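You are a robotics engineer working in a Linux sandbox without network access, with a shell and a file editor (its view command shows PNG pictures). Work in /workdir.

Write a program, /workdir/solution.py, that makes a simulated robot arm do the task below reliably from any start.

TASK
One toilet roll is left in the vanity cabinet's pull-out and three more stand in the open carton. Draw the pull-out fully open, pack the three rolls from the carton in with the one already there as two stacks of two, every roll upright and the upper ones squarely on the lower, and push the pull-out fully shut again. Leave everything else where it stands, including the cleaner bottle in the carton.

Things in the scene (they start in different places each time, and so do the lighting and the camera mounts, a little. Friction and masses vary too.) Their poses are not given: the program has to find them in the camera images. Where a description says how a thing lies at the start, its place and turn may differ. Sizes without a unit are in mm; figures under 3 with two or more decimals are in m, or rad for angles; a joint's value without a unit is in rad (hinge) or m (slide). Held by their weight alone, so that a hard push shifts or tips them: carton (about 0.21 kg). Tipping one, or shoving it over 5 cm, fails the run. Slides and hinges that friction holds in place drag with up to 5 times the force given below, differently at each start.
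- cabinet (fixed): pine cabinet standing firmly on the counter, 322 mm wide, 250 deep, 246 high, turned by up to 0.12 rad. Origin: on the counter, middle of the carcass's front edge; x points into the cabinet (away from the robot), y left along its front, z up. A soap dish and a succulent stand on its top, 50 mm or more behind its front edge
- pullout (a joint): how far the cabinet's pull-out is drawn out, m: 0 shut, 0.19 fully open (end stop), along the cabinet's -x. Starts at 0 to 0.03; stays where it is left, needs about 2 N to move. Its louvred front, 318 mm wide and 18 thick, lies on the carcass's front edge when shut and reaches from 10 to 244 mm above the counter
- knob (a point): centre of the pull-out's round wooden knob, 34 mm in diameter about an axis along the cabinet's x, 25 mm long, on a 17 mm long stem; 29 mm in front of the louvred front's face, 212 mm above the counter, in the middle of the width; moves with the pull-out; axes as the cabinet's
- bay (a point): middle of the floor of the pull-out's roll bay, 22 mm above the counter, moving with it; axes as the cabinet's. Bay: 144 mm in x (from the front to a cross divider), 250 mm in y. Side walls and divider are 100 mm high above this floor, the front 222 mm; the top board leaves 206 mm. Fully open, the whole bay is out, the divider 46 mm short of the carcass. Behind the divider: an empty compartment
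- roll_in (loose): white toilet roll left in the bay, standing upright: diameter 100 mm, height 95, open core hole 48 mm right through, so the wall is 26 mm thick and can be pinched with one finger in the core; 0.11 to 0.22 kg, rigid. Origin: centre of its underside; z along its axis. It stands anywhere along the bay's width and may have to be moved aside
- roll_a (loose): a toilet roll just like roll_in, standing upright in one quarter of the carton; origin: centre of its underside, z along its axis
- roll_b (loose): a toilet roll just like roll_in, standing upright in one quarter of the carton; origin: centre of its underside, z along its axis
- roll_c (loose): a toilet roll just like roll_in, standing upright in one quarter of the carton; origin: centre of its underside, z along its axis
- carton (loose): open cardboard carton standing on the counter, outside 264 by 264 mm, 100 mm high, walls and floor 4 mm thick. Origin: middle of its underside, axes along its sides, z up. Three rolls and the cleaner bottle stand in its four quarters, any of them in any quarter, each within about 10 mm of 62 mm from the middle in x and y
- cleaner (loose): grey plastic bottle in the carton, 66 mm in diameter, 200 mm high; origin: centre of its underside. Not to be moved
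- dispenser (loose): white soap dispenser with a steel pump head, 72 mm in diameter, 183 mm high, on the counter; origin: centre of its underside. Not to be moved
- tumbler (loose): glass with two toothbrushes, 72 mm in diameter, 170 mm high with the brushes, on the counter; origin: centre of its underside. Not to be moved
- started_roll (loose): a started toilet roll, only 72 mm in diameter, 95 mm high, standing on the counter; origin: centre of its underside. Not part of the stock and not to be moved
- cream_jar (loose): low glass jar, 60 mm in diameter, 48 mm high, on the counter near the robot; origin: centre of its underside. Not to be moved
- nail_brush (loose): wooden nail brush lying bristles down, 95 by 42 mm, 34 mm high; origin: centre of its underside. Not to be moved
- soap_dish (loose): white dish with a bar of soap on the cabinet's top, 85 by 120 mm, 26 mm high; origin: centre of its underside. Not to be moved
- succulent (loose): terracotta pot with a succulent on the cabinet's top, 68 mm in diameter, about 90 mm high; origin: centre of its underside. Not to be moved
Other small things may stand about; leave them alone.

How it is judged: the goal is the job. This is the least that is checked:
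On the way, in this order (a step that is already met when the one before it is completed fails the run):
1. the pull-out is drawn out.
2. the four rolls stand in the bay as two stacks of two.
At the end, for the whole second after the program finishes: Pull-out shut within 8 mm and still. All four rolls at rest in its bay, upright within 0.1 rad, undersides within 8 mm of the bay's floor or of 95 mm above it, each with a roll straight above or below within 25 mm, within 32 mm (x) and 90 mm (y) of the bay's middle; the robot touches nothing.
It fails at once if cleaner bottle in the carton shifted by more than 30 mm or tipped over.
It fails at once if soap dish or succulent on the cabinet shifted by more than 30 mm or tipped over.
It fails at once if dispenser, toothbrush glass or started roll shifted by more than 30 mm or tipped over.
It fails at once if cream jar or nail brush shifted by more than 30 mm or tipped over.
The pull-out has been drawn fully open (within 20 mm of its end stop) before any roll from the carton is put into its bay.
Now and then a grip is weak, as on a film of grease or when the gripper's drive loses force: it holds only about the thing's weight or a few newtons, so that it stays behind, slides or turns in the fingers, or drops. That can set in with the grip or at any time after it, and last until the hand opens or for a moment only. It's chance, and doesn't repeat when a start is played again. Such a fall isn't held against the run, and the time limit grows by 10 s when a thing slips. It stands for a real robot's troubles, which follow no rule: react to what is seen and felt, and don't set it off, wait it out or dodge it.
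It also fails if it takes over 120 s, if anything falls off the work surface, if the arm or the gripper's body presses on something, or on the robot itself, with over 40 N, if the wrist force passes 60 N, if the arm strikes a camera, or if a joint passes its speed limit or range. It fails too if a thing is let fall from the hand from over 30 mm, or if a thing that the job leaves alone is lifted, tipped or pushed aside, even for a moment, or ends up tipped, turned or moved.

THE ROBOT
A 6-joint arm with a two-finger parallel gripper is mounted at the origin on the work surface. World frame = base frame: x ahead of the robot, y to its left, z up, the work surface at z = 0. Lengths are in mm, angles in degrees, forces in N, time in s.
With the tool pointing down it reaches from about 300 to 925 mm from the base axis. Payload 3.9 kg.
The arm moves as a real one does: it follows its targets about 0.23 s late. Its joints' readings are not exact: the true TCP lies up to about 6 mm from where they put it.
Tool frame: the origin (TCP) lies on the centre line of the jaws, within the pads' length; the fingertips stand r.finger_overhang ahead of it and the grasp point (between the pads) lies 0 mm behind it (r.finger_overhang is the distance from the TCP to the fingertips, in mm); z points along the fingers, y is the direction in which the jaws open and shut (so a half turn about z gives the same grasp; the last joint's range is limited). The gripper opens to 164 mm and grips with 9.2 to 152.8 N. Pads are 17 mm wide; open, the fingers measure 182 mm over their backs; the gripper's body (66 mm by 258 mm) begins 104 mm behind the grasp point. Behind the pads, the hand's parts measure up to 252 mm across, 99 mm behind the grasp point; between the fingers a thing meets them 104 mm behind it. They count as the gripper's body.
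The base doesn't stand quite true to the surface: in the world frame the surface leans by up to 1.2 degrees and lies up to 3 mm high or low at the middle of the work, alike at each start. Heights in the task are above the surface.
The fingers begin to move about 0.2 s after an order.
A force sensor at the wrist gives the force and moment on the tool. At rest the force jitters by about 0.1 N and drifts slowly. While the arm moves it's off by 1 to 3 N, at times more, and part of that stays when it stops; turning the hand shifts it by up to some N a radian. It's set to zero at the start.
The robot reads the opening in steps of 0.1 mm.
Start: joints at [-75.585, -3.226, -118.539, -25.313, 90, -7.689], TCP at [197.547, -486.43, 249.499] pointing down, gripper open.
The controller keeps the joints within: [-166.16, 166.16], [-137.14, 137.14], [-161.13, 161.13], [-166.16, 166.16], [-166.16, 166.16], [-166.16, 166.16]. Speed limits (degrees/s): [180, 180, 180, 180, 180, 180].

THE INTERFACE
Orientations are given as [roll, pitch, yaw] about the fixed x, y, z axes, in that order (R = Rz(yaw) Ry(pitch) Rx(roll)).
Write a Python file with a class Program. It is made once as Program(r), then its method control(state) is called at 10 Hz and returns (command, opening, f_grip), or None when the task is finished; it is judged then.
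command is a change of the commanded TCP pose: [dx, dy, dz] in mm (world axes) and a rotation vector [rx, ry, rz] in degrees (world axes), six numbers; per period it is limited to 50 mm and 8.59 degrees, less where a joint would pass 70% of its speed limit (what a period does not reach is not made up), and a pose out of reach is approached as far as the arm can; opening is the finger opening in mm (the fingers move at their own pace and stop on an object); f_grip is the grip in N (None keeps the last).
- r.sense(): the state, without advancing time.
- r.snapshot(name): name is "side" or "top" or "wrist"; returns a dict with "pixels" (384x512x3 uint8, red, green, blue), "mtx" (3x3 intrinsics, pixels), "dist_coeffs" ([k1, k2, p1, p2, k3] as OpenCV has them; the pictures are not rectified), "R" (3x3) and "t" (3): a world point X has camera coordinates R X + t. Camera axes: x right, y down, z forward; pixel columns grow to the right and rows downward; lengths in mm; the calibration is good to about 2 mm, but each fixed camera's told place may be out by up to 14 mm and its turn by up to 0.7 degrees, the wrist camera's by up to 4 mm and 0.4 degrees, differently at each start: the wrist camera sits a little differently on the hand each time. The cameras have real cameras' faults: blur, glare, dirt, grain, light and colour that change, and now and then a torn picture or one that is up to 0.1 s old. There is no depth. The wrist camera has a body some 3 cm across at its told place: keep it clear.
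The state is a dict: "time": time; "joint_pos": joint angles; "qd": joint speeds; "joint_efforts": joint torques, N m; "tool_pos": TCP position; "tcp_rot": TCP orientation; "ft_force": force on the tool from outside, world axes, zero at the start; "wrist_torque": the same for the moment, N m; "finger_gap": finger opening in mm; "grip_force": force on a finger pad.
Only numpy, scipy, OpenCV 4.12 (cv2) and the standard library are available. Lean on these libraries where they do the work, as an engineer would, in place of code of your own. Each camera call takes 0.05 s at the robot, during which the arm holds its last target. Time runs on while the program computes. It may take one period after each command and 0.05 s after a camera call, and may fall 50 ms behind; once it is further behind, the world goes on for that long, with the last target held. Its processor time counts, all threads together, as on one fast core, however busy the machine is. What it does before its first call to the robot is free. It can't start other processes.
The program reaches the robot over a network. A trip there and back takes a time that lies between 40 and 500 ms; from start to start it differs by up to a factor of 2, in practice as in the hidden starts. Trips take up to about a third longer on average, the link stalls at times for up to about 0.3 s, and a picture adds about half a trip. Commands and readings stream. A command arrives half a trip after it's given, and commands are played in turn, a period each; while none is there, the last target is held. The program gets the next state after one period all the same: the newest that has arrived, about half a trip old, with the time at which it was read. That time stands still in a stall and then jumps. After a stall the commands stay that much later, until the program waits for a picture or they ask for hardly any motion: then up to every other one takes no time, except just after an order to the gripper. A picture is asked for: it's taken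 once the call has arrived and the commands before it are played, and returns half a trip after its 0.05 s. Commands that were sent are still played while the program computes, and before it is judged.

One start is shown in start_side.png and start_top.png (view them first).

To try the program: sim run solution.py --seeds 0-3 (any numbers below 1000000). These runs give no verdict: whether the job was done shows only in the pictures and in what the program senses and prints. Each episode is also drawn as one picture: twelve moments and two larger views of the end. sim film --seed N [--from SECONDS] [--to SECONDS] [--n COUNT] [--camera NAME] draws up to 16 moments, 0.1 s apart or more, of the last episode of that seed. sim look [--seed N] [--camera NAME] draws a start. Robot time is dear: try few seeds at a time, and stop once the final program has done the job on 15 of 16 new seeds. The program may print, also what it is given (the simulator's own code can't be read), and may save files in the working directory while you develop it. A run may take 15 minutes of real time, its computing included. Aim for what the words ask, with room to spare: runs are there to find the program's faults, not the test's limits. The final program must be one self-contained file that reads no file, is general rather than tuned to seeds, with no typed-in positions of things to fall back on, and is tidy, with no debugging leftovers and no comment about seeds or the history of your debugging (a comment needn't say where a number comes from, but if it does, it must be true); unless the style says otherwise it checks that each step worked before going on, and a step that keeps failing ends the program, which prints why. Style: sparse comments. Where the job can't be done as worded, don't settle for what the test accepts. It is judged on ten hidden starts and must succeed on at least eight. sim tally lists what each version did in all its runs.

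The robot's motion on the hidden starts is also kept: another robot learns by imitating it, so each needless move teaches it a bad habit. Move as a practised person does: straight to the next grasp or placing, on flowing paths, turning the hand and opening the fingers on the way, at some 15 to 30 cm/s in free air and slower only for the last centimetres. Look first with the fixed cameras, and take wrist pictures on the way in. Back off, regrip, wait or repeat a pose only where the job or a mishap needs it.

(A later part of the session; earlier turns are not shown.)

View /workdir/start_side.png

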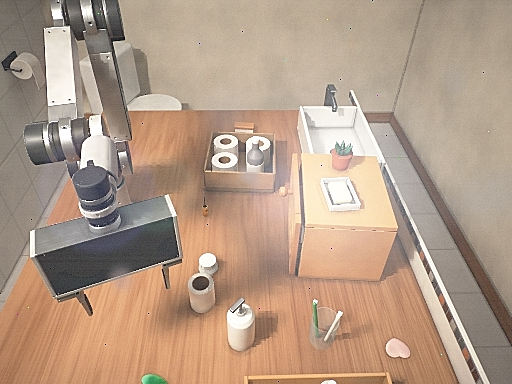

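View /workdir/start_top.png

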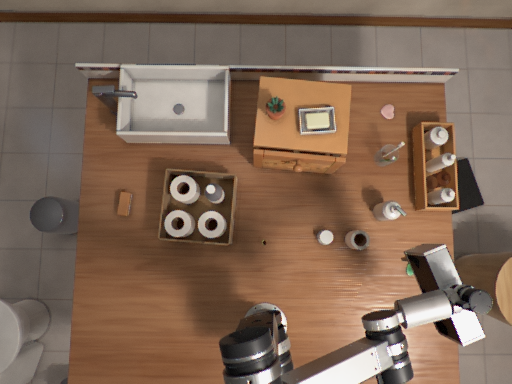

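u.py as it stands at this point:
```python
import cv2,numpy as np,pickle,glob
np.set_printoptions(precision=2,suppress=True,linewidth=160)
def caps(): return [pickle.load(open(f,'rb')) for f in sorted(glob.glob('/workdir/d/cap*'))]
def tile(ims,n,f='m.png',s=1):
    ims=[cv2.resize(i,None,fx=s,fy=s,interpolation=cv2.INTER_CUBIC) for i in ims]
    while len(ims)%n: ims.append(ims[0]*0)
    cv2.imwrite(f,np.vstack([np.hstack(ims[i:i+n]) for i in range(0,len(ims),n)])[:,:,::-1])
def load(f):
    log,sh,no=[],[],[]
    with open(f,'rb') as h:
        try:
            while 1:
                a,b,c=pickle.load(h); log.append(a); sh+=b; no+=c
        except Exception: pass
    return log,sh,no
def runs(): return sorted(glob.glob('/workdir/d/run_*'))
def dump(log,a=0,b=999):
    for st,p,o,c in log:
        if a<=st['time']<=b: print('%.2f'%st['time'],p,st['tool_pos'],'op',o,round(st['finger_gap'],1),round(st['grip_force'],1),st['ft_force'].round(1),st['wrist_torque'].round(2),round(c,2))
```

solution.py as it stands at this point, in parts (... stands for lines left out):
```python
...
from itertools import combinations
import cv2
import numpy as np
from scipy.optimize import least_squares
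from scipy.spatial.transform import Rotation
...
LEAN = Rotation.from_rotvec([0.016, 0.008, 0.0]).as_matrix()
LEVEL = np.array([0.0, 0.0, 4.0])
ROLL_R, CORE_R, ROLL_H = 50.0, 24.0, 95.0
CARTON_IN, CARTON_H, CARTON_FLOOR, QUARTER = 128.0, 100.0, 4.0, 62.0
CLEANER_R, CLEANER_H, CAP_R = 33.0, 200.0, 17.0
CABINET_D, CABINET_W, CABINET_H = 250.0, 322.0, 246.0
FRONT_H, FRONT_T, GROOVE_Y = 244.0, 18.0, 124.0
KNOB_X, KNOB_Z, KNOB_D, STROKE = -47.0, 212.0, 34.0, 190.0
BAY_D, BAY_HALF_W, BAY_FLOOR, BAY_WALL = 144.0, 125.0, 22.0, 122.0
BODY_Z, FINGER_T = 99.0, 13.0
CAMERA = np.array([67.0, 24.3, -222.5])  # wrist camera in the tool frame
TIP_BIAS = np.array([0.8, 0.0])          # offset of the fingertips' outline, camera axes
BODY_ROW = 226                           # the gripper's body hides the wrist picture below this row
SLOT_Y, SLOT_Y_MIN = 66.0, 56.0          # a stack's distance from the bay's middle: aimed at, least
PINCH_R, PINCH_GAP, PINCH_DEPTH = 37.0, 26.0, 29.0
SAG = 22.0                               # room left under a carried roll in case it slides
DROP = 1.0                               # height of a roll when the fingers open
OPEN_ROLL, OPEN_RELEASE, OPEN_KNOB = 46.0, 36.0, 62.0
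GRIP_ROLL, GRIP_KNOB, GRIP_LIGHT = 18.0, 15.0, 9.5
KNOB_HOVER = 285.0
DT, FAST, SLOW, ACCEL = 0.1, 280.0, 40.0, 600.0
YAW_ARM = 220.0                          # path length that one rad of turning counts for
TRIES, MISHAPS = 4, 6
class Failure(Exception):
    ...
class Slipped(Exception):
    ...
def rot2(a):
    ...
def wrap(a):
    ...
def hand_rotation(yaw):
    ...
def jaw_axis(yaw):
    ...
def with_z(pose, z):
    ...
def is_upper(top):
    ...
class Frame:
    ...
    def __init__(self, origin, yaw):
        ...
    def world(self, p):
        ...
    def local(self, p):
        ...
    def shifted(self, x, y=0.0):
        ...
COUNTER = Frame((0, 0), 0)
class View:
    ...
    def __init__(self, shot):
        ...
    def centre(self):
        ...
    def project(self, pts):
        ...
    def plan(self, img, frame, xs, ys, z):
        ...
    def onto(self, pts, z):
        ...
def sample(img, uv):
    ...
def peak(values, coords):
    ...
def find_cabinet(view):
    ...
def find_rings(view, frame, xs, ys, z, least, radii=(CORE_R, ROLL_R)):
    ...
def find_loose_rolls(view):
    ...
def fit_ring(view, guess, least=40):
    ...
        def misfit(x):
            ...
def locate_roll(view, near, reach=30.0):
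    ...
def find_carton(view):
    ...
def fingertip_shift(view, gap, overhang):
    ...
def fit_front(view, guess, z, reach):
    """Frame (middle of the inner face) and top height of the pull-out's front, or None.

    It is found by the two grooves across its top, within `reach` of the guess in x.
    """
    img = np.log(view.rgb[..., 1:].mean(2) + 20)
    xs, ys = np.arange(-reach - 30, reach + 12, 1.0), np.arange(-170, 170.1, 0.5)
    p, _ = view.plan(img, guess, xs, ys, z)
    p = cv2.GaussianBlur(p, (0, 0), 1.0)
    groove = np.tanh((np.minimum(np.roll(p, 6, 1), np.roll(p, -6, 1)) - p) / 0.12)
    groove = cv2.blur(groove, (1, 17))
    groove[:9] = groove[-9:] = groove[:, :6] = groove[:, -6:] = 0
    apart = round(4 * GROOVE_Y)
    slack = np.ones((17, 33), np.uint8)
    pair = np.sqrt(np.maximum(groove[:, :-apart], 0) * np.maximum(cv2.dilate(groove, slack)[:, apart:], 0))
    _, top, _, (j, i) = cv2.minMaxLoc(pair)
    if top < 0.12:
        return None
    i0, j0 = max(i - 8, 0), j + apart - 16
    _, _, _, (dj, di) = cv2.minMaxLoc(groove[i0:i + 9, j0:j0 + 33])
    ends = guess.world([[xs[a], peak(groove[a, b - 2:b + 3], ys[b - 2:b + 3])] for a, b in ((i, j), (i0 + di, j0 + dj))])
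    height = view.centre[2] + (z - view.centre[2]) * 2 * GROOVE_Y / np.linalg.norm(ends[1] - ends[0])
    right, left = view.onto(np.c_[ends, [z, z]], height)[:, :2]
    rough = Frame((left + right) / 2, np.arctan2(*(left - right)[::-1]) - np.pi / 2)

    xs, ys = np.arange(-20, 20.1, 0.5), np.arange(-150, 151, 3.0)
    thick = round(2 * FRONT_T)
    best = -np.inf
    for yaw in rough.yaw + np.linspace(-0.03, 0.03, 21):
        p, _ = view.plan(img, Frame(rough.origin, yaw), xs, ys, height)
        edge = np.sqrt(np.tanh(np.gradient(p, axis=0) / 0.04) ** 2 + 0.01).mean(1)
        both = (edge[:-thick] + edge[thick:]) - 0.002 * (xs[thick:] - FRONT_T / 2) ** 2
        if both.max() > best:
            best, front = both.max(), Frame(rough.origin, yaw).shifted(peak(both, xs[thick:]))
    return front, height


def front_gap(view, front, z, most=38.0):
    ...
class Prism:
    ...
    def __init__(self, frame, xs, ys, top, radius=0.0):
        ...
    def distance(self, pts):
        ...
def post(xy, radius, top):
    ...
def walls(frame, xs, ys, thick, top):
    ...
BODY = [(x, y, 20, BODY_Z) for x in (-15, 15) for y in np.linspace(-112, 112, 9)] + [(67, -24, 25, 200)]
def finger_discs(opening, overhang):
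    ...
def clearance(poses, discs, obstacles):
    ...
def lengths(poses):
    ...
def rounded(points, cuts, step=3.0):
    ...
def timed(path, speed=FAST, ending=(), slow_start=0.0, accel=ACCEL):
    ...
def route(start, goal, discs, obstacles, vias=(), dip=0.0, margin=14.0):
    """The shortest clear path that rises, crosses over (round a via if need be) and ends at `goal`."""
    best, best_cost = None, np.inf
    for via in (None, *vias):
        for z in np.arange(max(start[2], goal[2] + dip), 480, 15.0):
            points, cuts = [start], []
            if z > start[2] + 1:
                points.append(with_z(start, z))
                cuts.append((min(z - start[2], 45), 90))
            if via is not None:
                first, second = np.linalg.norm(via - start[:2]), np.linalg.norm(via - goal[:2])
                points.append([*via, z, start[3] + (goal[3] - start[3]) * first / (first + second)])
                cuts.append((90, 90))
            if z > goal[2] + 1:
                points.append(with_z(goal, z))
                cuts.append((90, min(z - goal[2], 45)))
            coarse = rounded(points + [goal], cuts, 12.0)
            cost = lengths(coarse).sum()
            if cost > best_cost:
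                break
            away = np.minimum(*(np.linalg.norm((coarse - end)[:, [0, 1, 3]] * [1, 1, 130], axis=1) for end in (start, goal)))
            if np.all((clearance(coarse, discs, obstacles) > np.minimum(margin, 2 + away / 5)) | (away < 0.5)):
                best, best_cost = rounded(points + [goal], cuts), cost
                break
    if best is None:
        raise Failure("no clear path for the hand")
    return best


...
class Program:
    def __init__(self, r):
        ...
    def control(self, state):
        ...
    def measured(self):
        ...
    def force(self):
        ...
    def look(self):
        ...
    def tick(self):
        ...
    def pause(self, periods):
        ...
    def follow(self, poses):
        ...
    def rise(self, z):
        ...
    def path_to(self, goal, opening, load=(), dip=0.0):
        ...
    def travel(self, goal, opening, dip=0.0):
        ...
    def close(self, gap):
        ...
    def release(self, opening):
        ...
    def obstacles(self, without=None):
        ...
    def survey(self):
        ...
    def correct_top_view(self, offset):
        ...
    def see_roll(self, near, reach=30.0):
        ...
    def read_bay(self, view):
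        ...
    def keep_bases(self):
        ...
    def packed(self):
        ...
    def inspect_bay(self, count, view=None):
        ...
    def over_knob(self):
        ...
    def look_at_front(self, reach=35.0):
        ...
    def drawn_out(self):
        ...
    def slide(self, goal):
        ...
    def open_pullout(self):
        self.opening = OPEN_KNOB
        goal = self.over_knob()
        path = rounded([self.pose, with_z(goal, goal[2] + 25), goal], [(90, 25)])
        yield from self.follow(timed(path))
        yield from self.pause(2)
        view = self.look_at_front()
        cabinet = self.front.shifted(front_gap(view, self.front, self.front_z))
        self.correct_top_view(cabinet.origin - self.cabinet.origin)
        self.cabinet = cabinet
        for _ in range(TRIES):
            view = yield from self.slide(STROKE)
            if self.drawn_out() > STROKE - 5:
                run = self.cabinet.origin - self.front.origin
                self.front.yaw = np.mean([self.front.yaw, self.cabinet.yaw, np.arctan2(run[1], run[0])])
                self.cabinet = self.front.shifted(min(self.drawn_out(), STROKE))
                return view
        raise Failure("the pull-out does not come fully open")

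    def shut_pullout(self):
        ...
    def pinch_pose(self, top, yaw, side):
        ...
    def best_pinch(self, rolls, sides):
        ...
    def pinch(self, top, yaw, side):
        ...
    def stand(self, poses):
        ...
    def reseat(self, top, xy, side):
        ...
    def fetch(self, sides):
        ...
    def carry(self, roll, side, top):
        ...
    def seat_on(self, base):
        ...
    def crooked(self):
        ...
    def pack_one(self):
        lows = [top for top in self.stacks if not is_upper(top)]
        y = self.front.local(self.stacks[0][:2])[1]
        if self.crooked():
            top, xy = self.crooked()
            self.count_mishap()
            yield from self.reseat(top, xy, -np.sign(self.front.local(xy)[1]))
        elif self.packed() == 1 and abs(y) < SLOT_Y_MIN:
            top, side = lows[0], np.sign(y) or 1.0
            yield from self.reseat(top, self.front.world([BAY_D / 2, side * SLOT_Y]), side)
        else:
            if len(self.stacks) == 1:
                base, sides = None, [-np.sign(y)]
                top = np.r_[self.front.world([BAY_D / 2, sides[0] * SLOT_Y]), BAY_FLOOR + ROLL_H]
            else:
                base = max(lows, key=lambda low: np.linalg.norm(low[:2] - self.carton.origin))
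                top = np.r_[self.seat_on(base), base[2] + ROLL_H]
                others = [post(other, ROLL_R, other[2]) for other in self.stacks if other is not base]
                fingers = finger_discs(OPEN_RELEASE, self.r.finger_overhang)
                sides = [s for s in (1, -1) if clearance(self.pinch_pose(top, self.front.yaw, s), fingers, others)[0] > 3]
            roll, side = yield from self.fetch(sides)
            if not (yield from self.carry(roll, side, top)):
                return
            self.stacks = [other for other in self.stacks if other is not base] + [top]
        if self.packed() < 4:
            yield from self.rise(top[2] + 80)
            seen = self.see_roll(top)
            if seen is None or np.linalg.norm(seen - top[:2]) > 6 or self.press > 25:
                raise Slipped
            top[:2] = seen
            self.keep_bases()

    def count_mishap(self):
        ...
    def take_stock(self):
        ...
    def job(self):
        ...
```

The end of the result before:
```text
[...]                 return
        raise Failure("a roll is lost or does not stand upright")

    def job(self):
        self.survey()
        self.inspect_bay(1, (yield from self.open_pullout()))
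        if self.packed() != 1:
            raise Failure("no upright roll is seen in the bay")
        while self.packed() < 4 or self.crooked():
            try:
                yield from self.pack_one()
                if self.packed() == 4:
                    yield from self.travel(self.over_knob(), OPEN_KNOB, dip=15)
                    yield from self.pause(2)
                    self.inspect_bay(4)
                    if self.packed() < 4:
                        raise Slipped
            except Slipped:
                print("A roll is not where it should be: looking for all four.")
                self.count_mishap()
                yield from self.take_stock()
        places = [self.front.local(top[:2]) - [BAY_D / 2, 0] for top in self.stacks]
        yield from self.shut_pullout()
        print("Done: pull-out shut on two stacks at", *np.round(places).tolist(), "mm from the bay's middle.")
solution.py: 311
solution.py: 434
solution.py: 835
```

```bash
cd /workdir; python3 - <<'E'
s=open('solution.py').read()
def rep(a,b):
    global s
    assert s.count(a)==1,a
    s=s.replace(a,b)
rep("""    ends = guess.world([[xs[a], peak(groove[a, b - 2:b + 3], ys[b - 2:b + 3])] for a, b in ((i, j), (i0 + di, j0 + dj))])
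""","""    ends = guess.world([[xs[a], peak(groove[a, b - 2:b + 3], ys[b - 2:b + 3])]
                        for a, b in ((i, j), (i0 + di, j0 + dj))])
""")
rep("""            away = np.minimum(*(np.linalg.norm((coarse - end)[:, [0, 1, 3]] * [1, 1, 130], axis=1) for end in (start, goal)))
""","""            # Straight above either end, less room than the margin has to do.
            away = np.min([np.linalg.norm((coarse - end) * [1, 1, 0, 130], axis=1) for end in (start, goal)], axis=0)
""")
rep("""                sides = [s for s in (1, -1) if clearance(self.pinch_pose(top, self.front.yaw, s), fingers, others)[0] > 3]
""","""                sides = [s for s in (1, -1)
                         if clearance(self.pinch_pose(top, self.front.yaw, s), fingers, others)[0] > 3]
""")
rep("""            view = yield from self.slide(STROKE)
            if self.drawn_out() > STROKE - 5:
""","""            before = self.drawn_out()
            view = yield from self.slide(STROKE)
            at_stop = before > STROKE - 12 and self.drawn_out() < before + 2
            if at_stop or self.drawn_out() > STROKE - 5:
""")
open('solution.py','w').write(s)
E
sim run solution.py --seeds 200-207 | grep -v printed
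```

```text
seed 200: ran (54.28 s, 0.05 s of it while the program computed)
  peaks (forces smoothed over 0.04 s; joint_speed as a share of its limit): {'wrist_N': 12.87, 'joint_speed': 0.31}
    Done: pull-out shut on two stacks at [3.0, -65.0] [-2.0, 66.0] mm from the bay's middle.
seed 201: ran (54.2 s, 0.05 s of it while the program computed)
  peaks (forces smoothed over 0.04 s; joint_speed as a share of its limit): {'wrist_N': 19.63, 'joint_speed': 0.34}
    Done: pull-out shut on two stacks at [-0.0, 65.0] [-0.0, -66.0] mm from the bay's middle.
seed 202: ran (54.06 s, 0.07 s of it while the program computed)
  peaks (forces smoothed over 0.04 s; joint_speed as a share of its limit): {'wrist_N': 16.51, 'joint_speed': 0.27}
    Done: pull-out shut on two stacks at [-1.0, 66.0] [2.0, -66.0] mm from the bay's middle.
seed 203: ran (54.85 s, 0.18 s of it while the program computed)
  peaks (forces smoothed over 0.04 s; joint_speed as a share of its limit): {'wrist_N': 16.77, 'joint_speed': 0.32}
    Done: pull-out shut on two stacks at [-0.0, -66.0] [-1.0, 65.0] mm from the bay's middle.
seed 204: ran (46.35 s)
  peaks (forces smoothed over 0.04 s; joint_speed as a share of its limit): {'wrist_N': 15.43, 'joint_speed': 0.31}
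    Done: pull-out shut on two stacks at [-14.0, -63.0] [-0.0, 66.0] mm from the bay's middle.
seed 205: ran (50.77 s, 0.05 s of it while the program computed)
  peaks (forces smoothed over 0.04 s; joint_speed as a share of its limit): {'wrist_N': 15.23, 'joint_speed': 0.32}
    Done: pull-out shut on two stacks at [0.0, -68.0] [0.0, 63.0] mm from the bay's middle.
seed 206: ran (53.2 s, 0.12 s of it while the program computed)
  peaks (forces smoothed over 0.04 s; joint_speed as a share of its limit): {'wrist_N': 14.82, 'joint_speed': 0.34}
    Done: pull-out shut on two stacks at [-1.0, 66.0] [0.0, -66.0] mm from the bay's middle.
seed 207: ran (53.98 s)
  peaks (forces smoothed over 0.04 s; joint_speed as a share of its limit): {'wrist_N': 30.85, 'joint_speed': 0.34}
    Done: pull-out shut on two stacks at [-2.0, 64.0] [1.0, -67.0] mm from the bay's middle.
seed 200 drawn, picture: /workdir/pics/film_51_200.png
seed 201 drawn, picture: /workdir/pics/film_51_201.png
seed 202 drawn, picture: /workdir/pics/film_51_202.png
seed 203 drawn, picture: /workdir/pics/film_51_203.png
seed 204 drawn, picture: /workdir/pics/film_51_204.png
seed 205 drawn, picture: /workdir/pics/film_51_205.png
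seed 206 drawn, picture: /workdir/pics/film_51_206.png
seed 207 drawn, picture: /workdir/pics/film_51_207.png
8 run
```

```bash
cd /workdir; sim run solution.py --seeds 208-215 | grep -v -E "printed|drawn"; sim film --seed 204 --from 12 --to 40 --n 16 --camera top; python3 -c "
from u import *
ims=[cv2.imread(f)[675:,600:][:,:,::-1] for s in range(200,216) for f in glob.glob(f'pics/film_*_{s}.png') if cv2.imread(f).shape[:2]==(1125,1200)]
st=[cv2.imread(f)[675:,:600][:,:,::-1] for s in range(200,216) for f in glob.glob(f'pics/film_*_{s}.png') if cv2.imread(f).shape[:2]==(1125,1200)]
tile([np.vstack([a[60:330,100:560],b[130:290,70:530]]) for a,b in zip(ims,st)],4)"
```

View /workdir/m.png

```text
seed 208: ran (48.95 s, 0.06 s of it while the program computed)
  peaks (forces smoothed over 0.04 s; joint_speed as a share of its limit): {'wrist_N': 16.97, 'joint_speed': 0.34}
    Done: pull-out shut on two stacks at [0.0, -68.0] [1.0, 64.0] mm from the bay's middle.
seed 209: ran (54.79 s)
  peaks (forces smoothed over 0.04 s; joint_speed as a share of its limit): {'wrist_N': 16.19, 'joint_speed': 0.3}
    Done: pull-out shut on two stacks at [-1.0, 64.0] [1.0, -66.0] mm from the bay's middle.
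seed 210: ran (50.02 s, 0.05 s of it while the program computed)
  peaks (forces smoothed over 0.04 s; joint_speed as a share of its limit): {'wrist_N': 16.99, 'joint_speed': 0.34}
    Done: pull-out shut on two stacks at [0.0, -66.0] [-1.0, 65.0] mm from the bay's middle.
seed 211: ran (46.83 s, 0.05 s of it while the program computed)
  peaks (forces smoothed over 0.04 s; joint_speed as a share of its limit): {'wrist_N': 15.89, 'joint_speed': 0.33}
    Done: pull-out shut on two stacks at [1.0, -67.0] [2.0, 61.0] mm from the bay's middle.
seed 212: ran (52.0 s)
  peaks (forces smoothed over 0.04 s; joint_speed as a share of its limit): {'wrist_N': 14.88, 'joint_speed': 0.31}
    The roll slipped out as it was lifted.
    Done: pull-out shut on two stacks at [1.0, -66.0] [-14.0, 73.0] mm from the bay's middle.
seed 213: ran (52.75 s)
  peaks (forces smoothed over 0.04 s; joint_speed as a share of its limit): {'wrist_N': 18.63, 'joint_speed': 0.25}
    Done: pull-out shut on two stacks at [1.0, -66.0] [-0.0, 65.0] mm from the bay's middle.
seed 214: ran (45.96 s)
  peaks (forces smoothed over 0.04 s; joint_speed as a share of its limit): {'wrist_N': 24.37, 'joint_speed': 0.32}
    Done: pull-out shut on two stacks at [4.0, 66.0] [0.0, -68.0] mm from the bay's middle.
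seed 215: ran (51.59 s, 0.11 s of it while the program computed)
  peaks (forces smoothed over 0.04 s; joint_speed as a share of its limit): {'wrist_N': 20.18, 'joint_speed': 0.32}
    Done: pull-out shut on two stacks at [-0.0, -66.0] [1.0, 65.0] mm from the bay's middle.
8 run
picture: /workdir/pics/part_0_204.png
```

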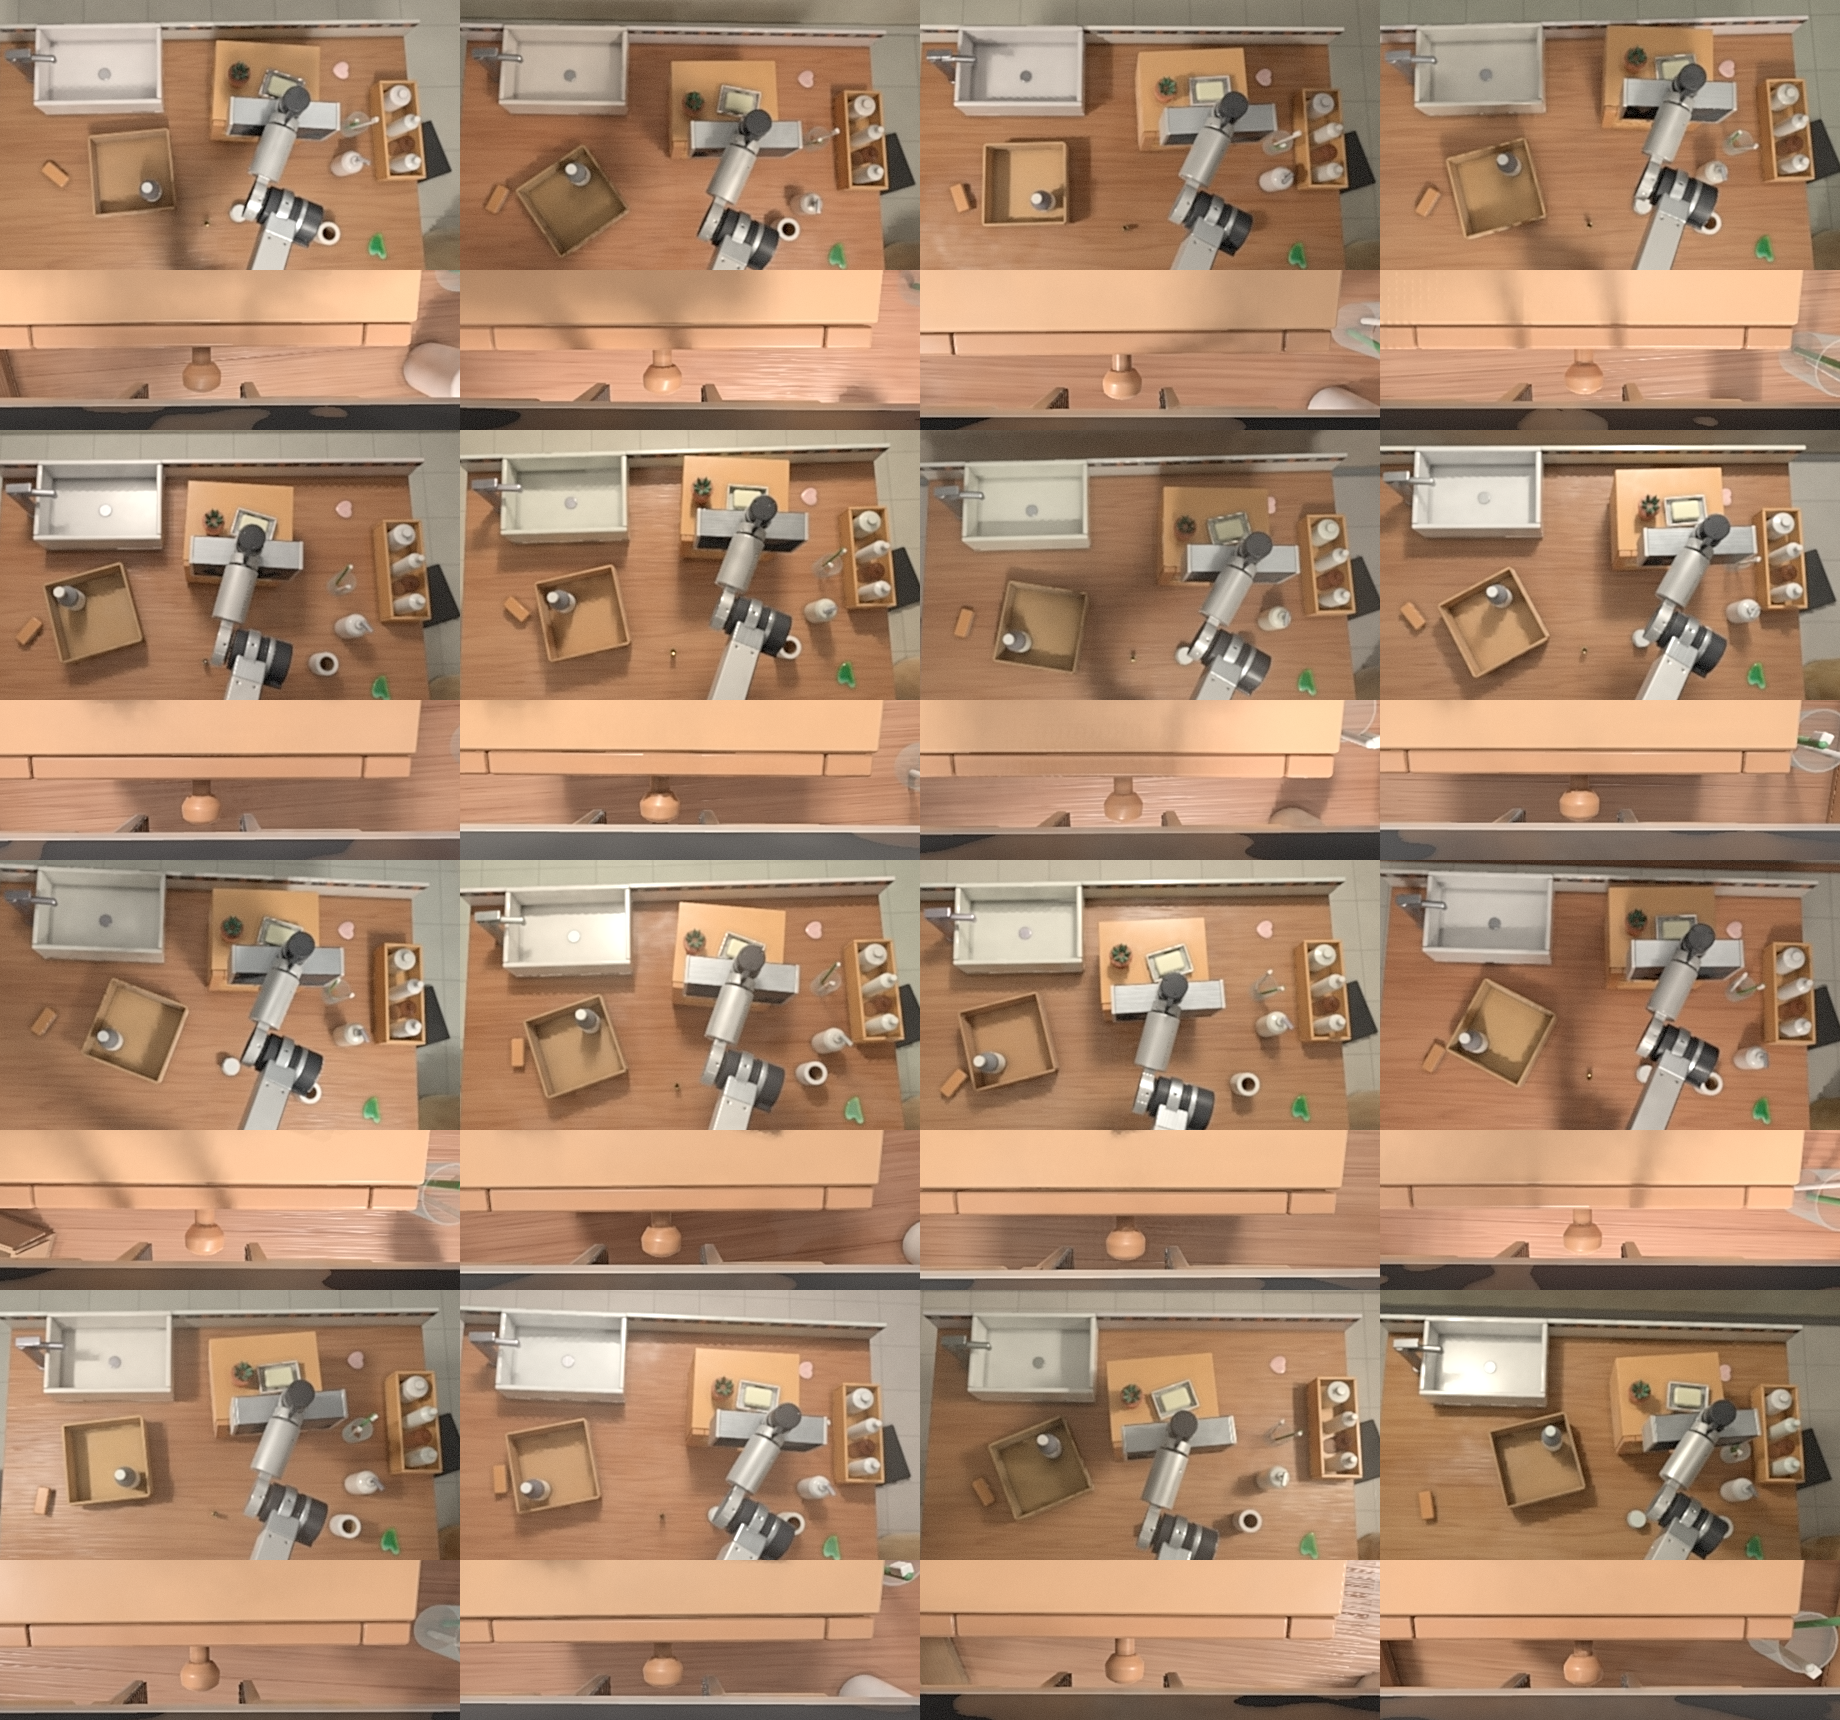

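```bash
cd /workdir; sim film --seed 212 --from 43 --to 50 --n 12 --camera side; sim tally solution.py; grep -n -i -E "seed|debug|note\(|pickle|open\(" solution.py
```

```text
picture: /workdir/pics/part_1_212.png
version 1, cap.py: 2 runs, on seeds 0-1; peak wrist force 0 N, highest fall 0 mm, largest shift of a thing to be left alone 0 mm
version 2, cap.py: 10 runs, on seeds 2-11; peak wrist force 0 N, highest fall 0 mm, largest shift of a thing to be left alone 0 mm
version 3, ex1.py: 2 runs, on seeds 0-1; peak wrist force 1 N, highest fall 0 mm, largest shift of a thing to be left alone 0 mm
version 4, dev.py: 1 runs, on seeds 1; peak wrist force 43 N, highest fall 0 mm, largest shift of a thing to be left alone 0 mm
version 5, dev.py: 4 runs, on seeds 0,2-4; peak wrist force 40 N, highest fall 1 mm, largest shift of a thing to be left alone 0 mm
version 6, dev.py: 8 runs, on seeds 5-12; peak wrist force 30 N, highest fall 0 mm, largest shift of a thing to be left alone 0 mm
version 7, dev.py: 12 runs, on seeds 20-31; peak wrist force 33 N, highest fall 0 mm, largest shift of a thing to be left alone 0 mm
version 8, inj_a.py: 1 runs, on seeds 20; peak wrist force 19 N, highest fall 0 mm, largest shift of a thing to be left alone 0 mm
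version 9, inj_b.py: 1 runs, on seeds 20; peak wrist force 20 N, highest fall 19 mm, largest shift of a thing to be left alone 0 mm
version 10, inj_c.py: 1 runs, on seeds 20; peak wrist force 19 N, highest fall 143 mm, largest shift of a thing to be left alone 0 mm
version 11, inj_d.py: 1 runs, on seeds 20; peak wrist force 20 N, highest fall 17 mm, largest shift of a thing to be left alone 0 mm
version 12, solution.py as it stands: 16 runs, on seeds 200-215; peak wrist force 31 N, highest fall 0 mm, largest shift of a thing to be left alone 0 mm
```

View /workdir/pics/part_1_212.png

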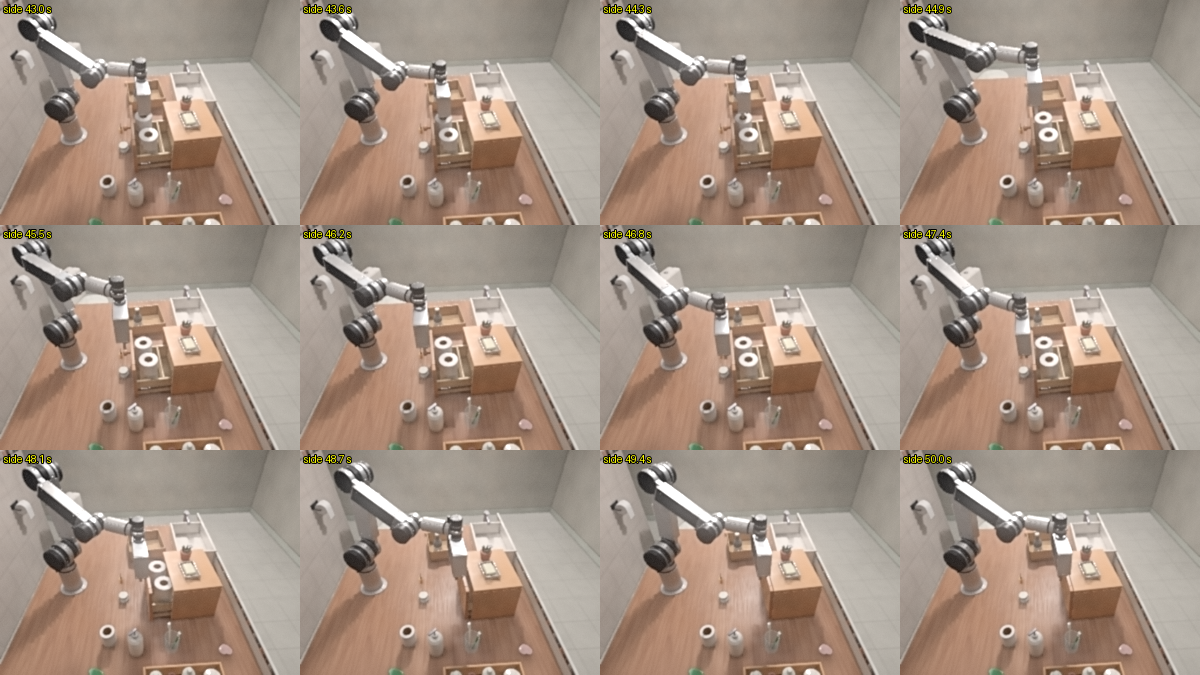

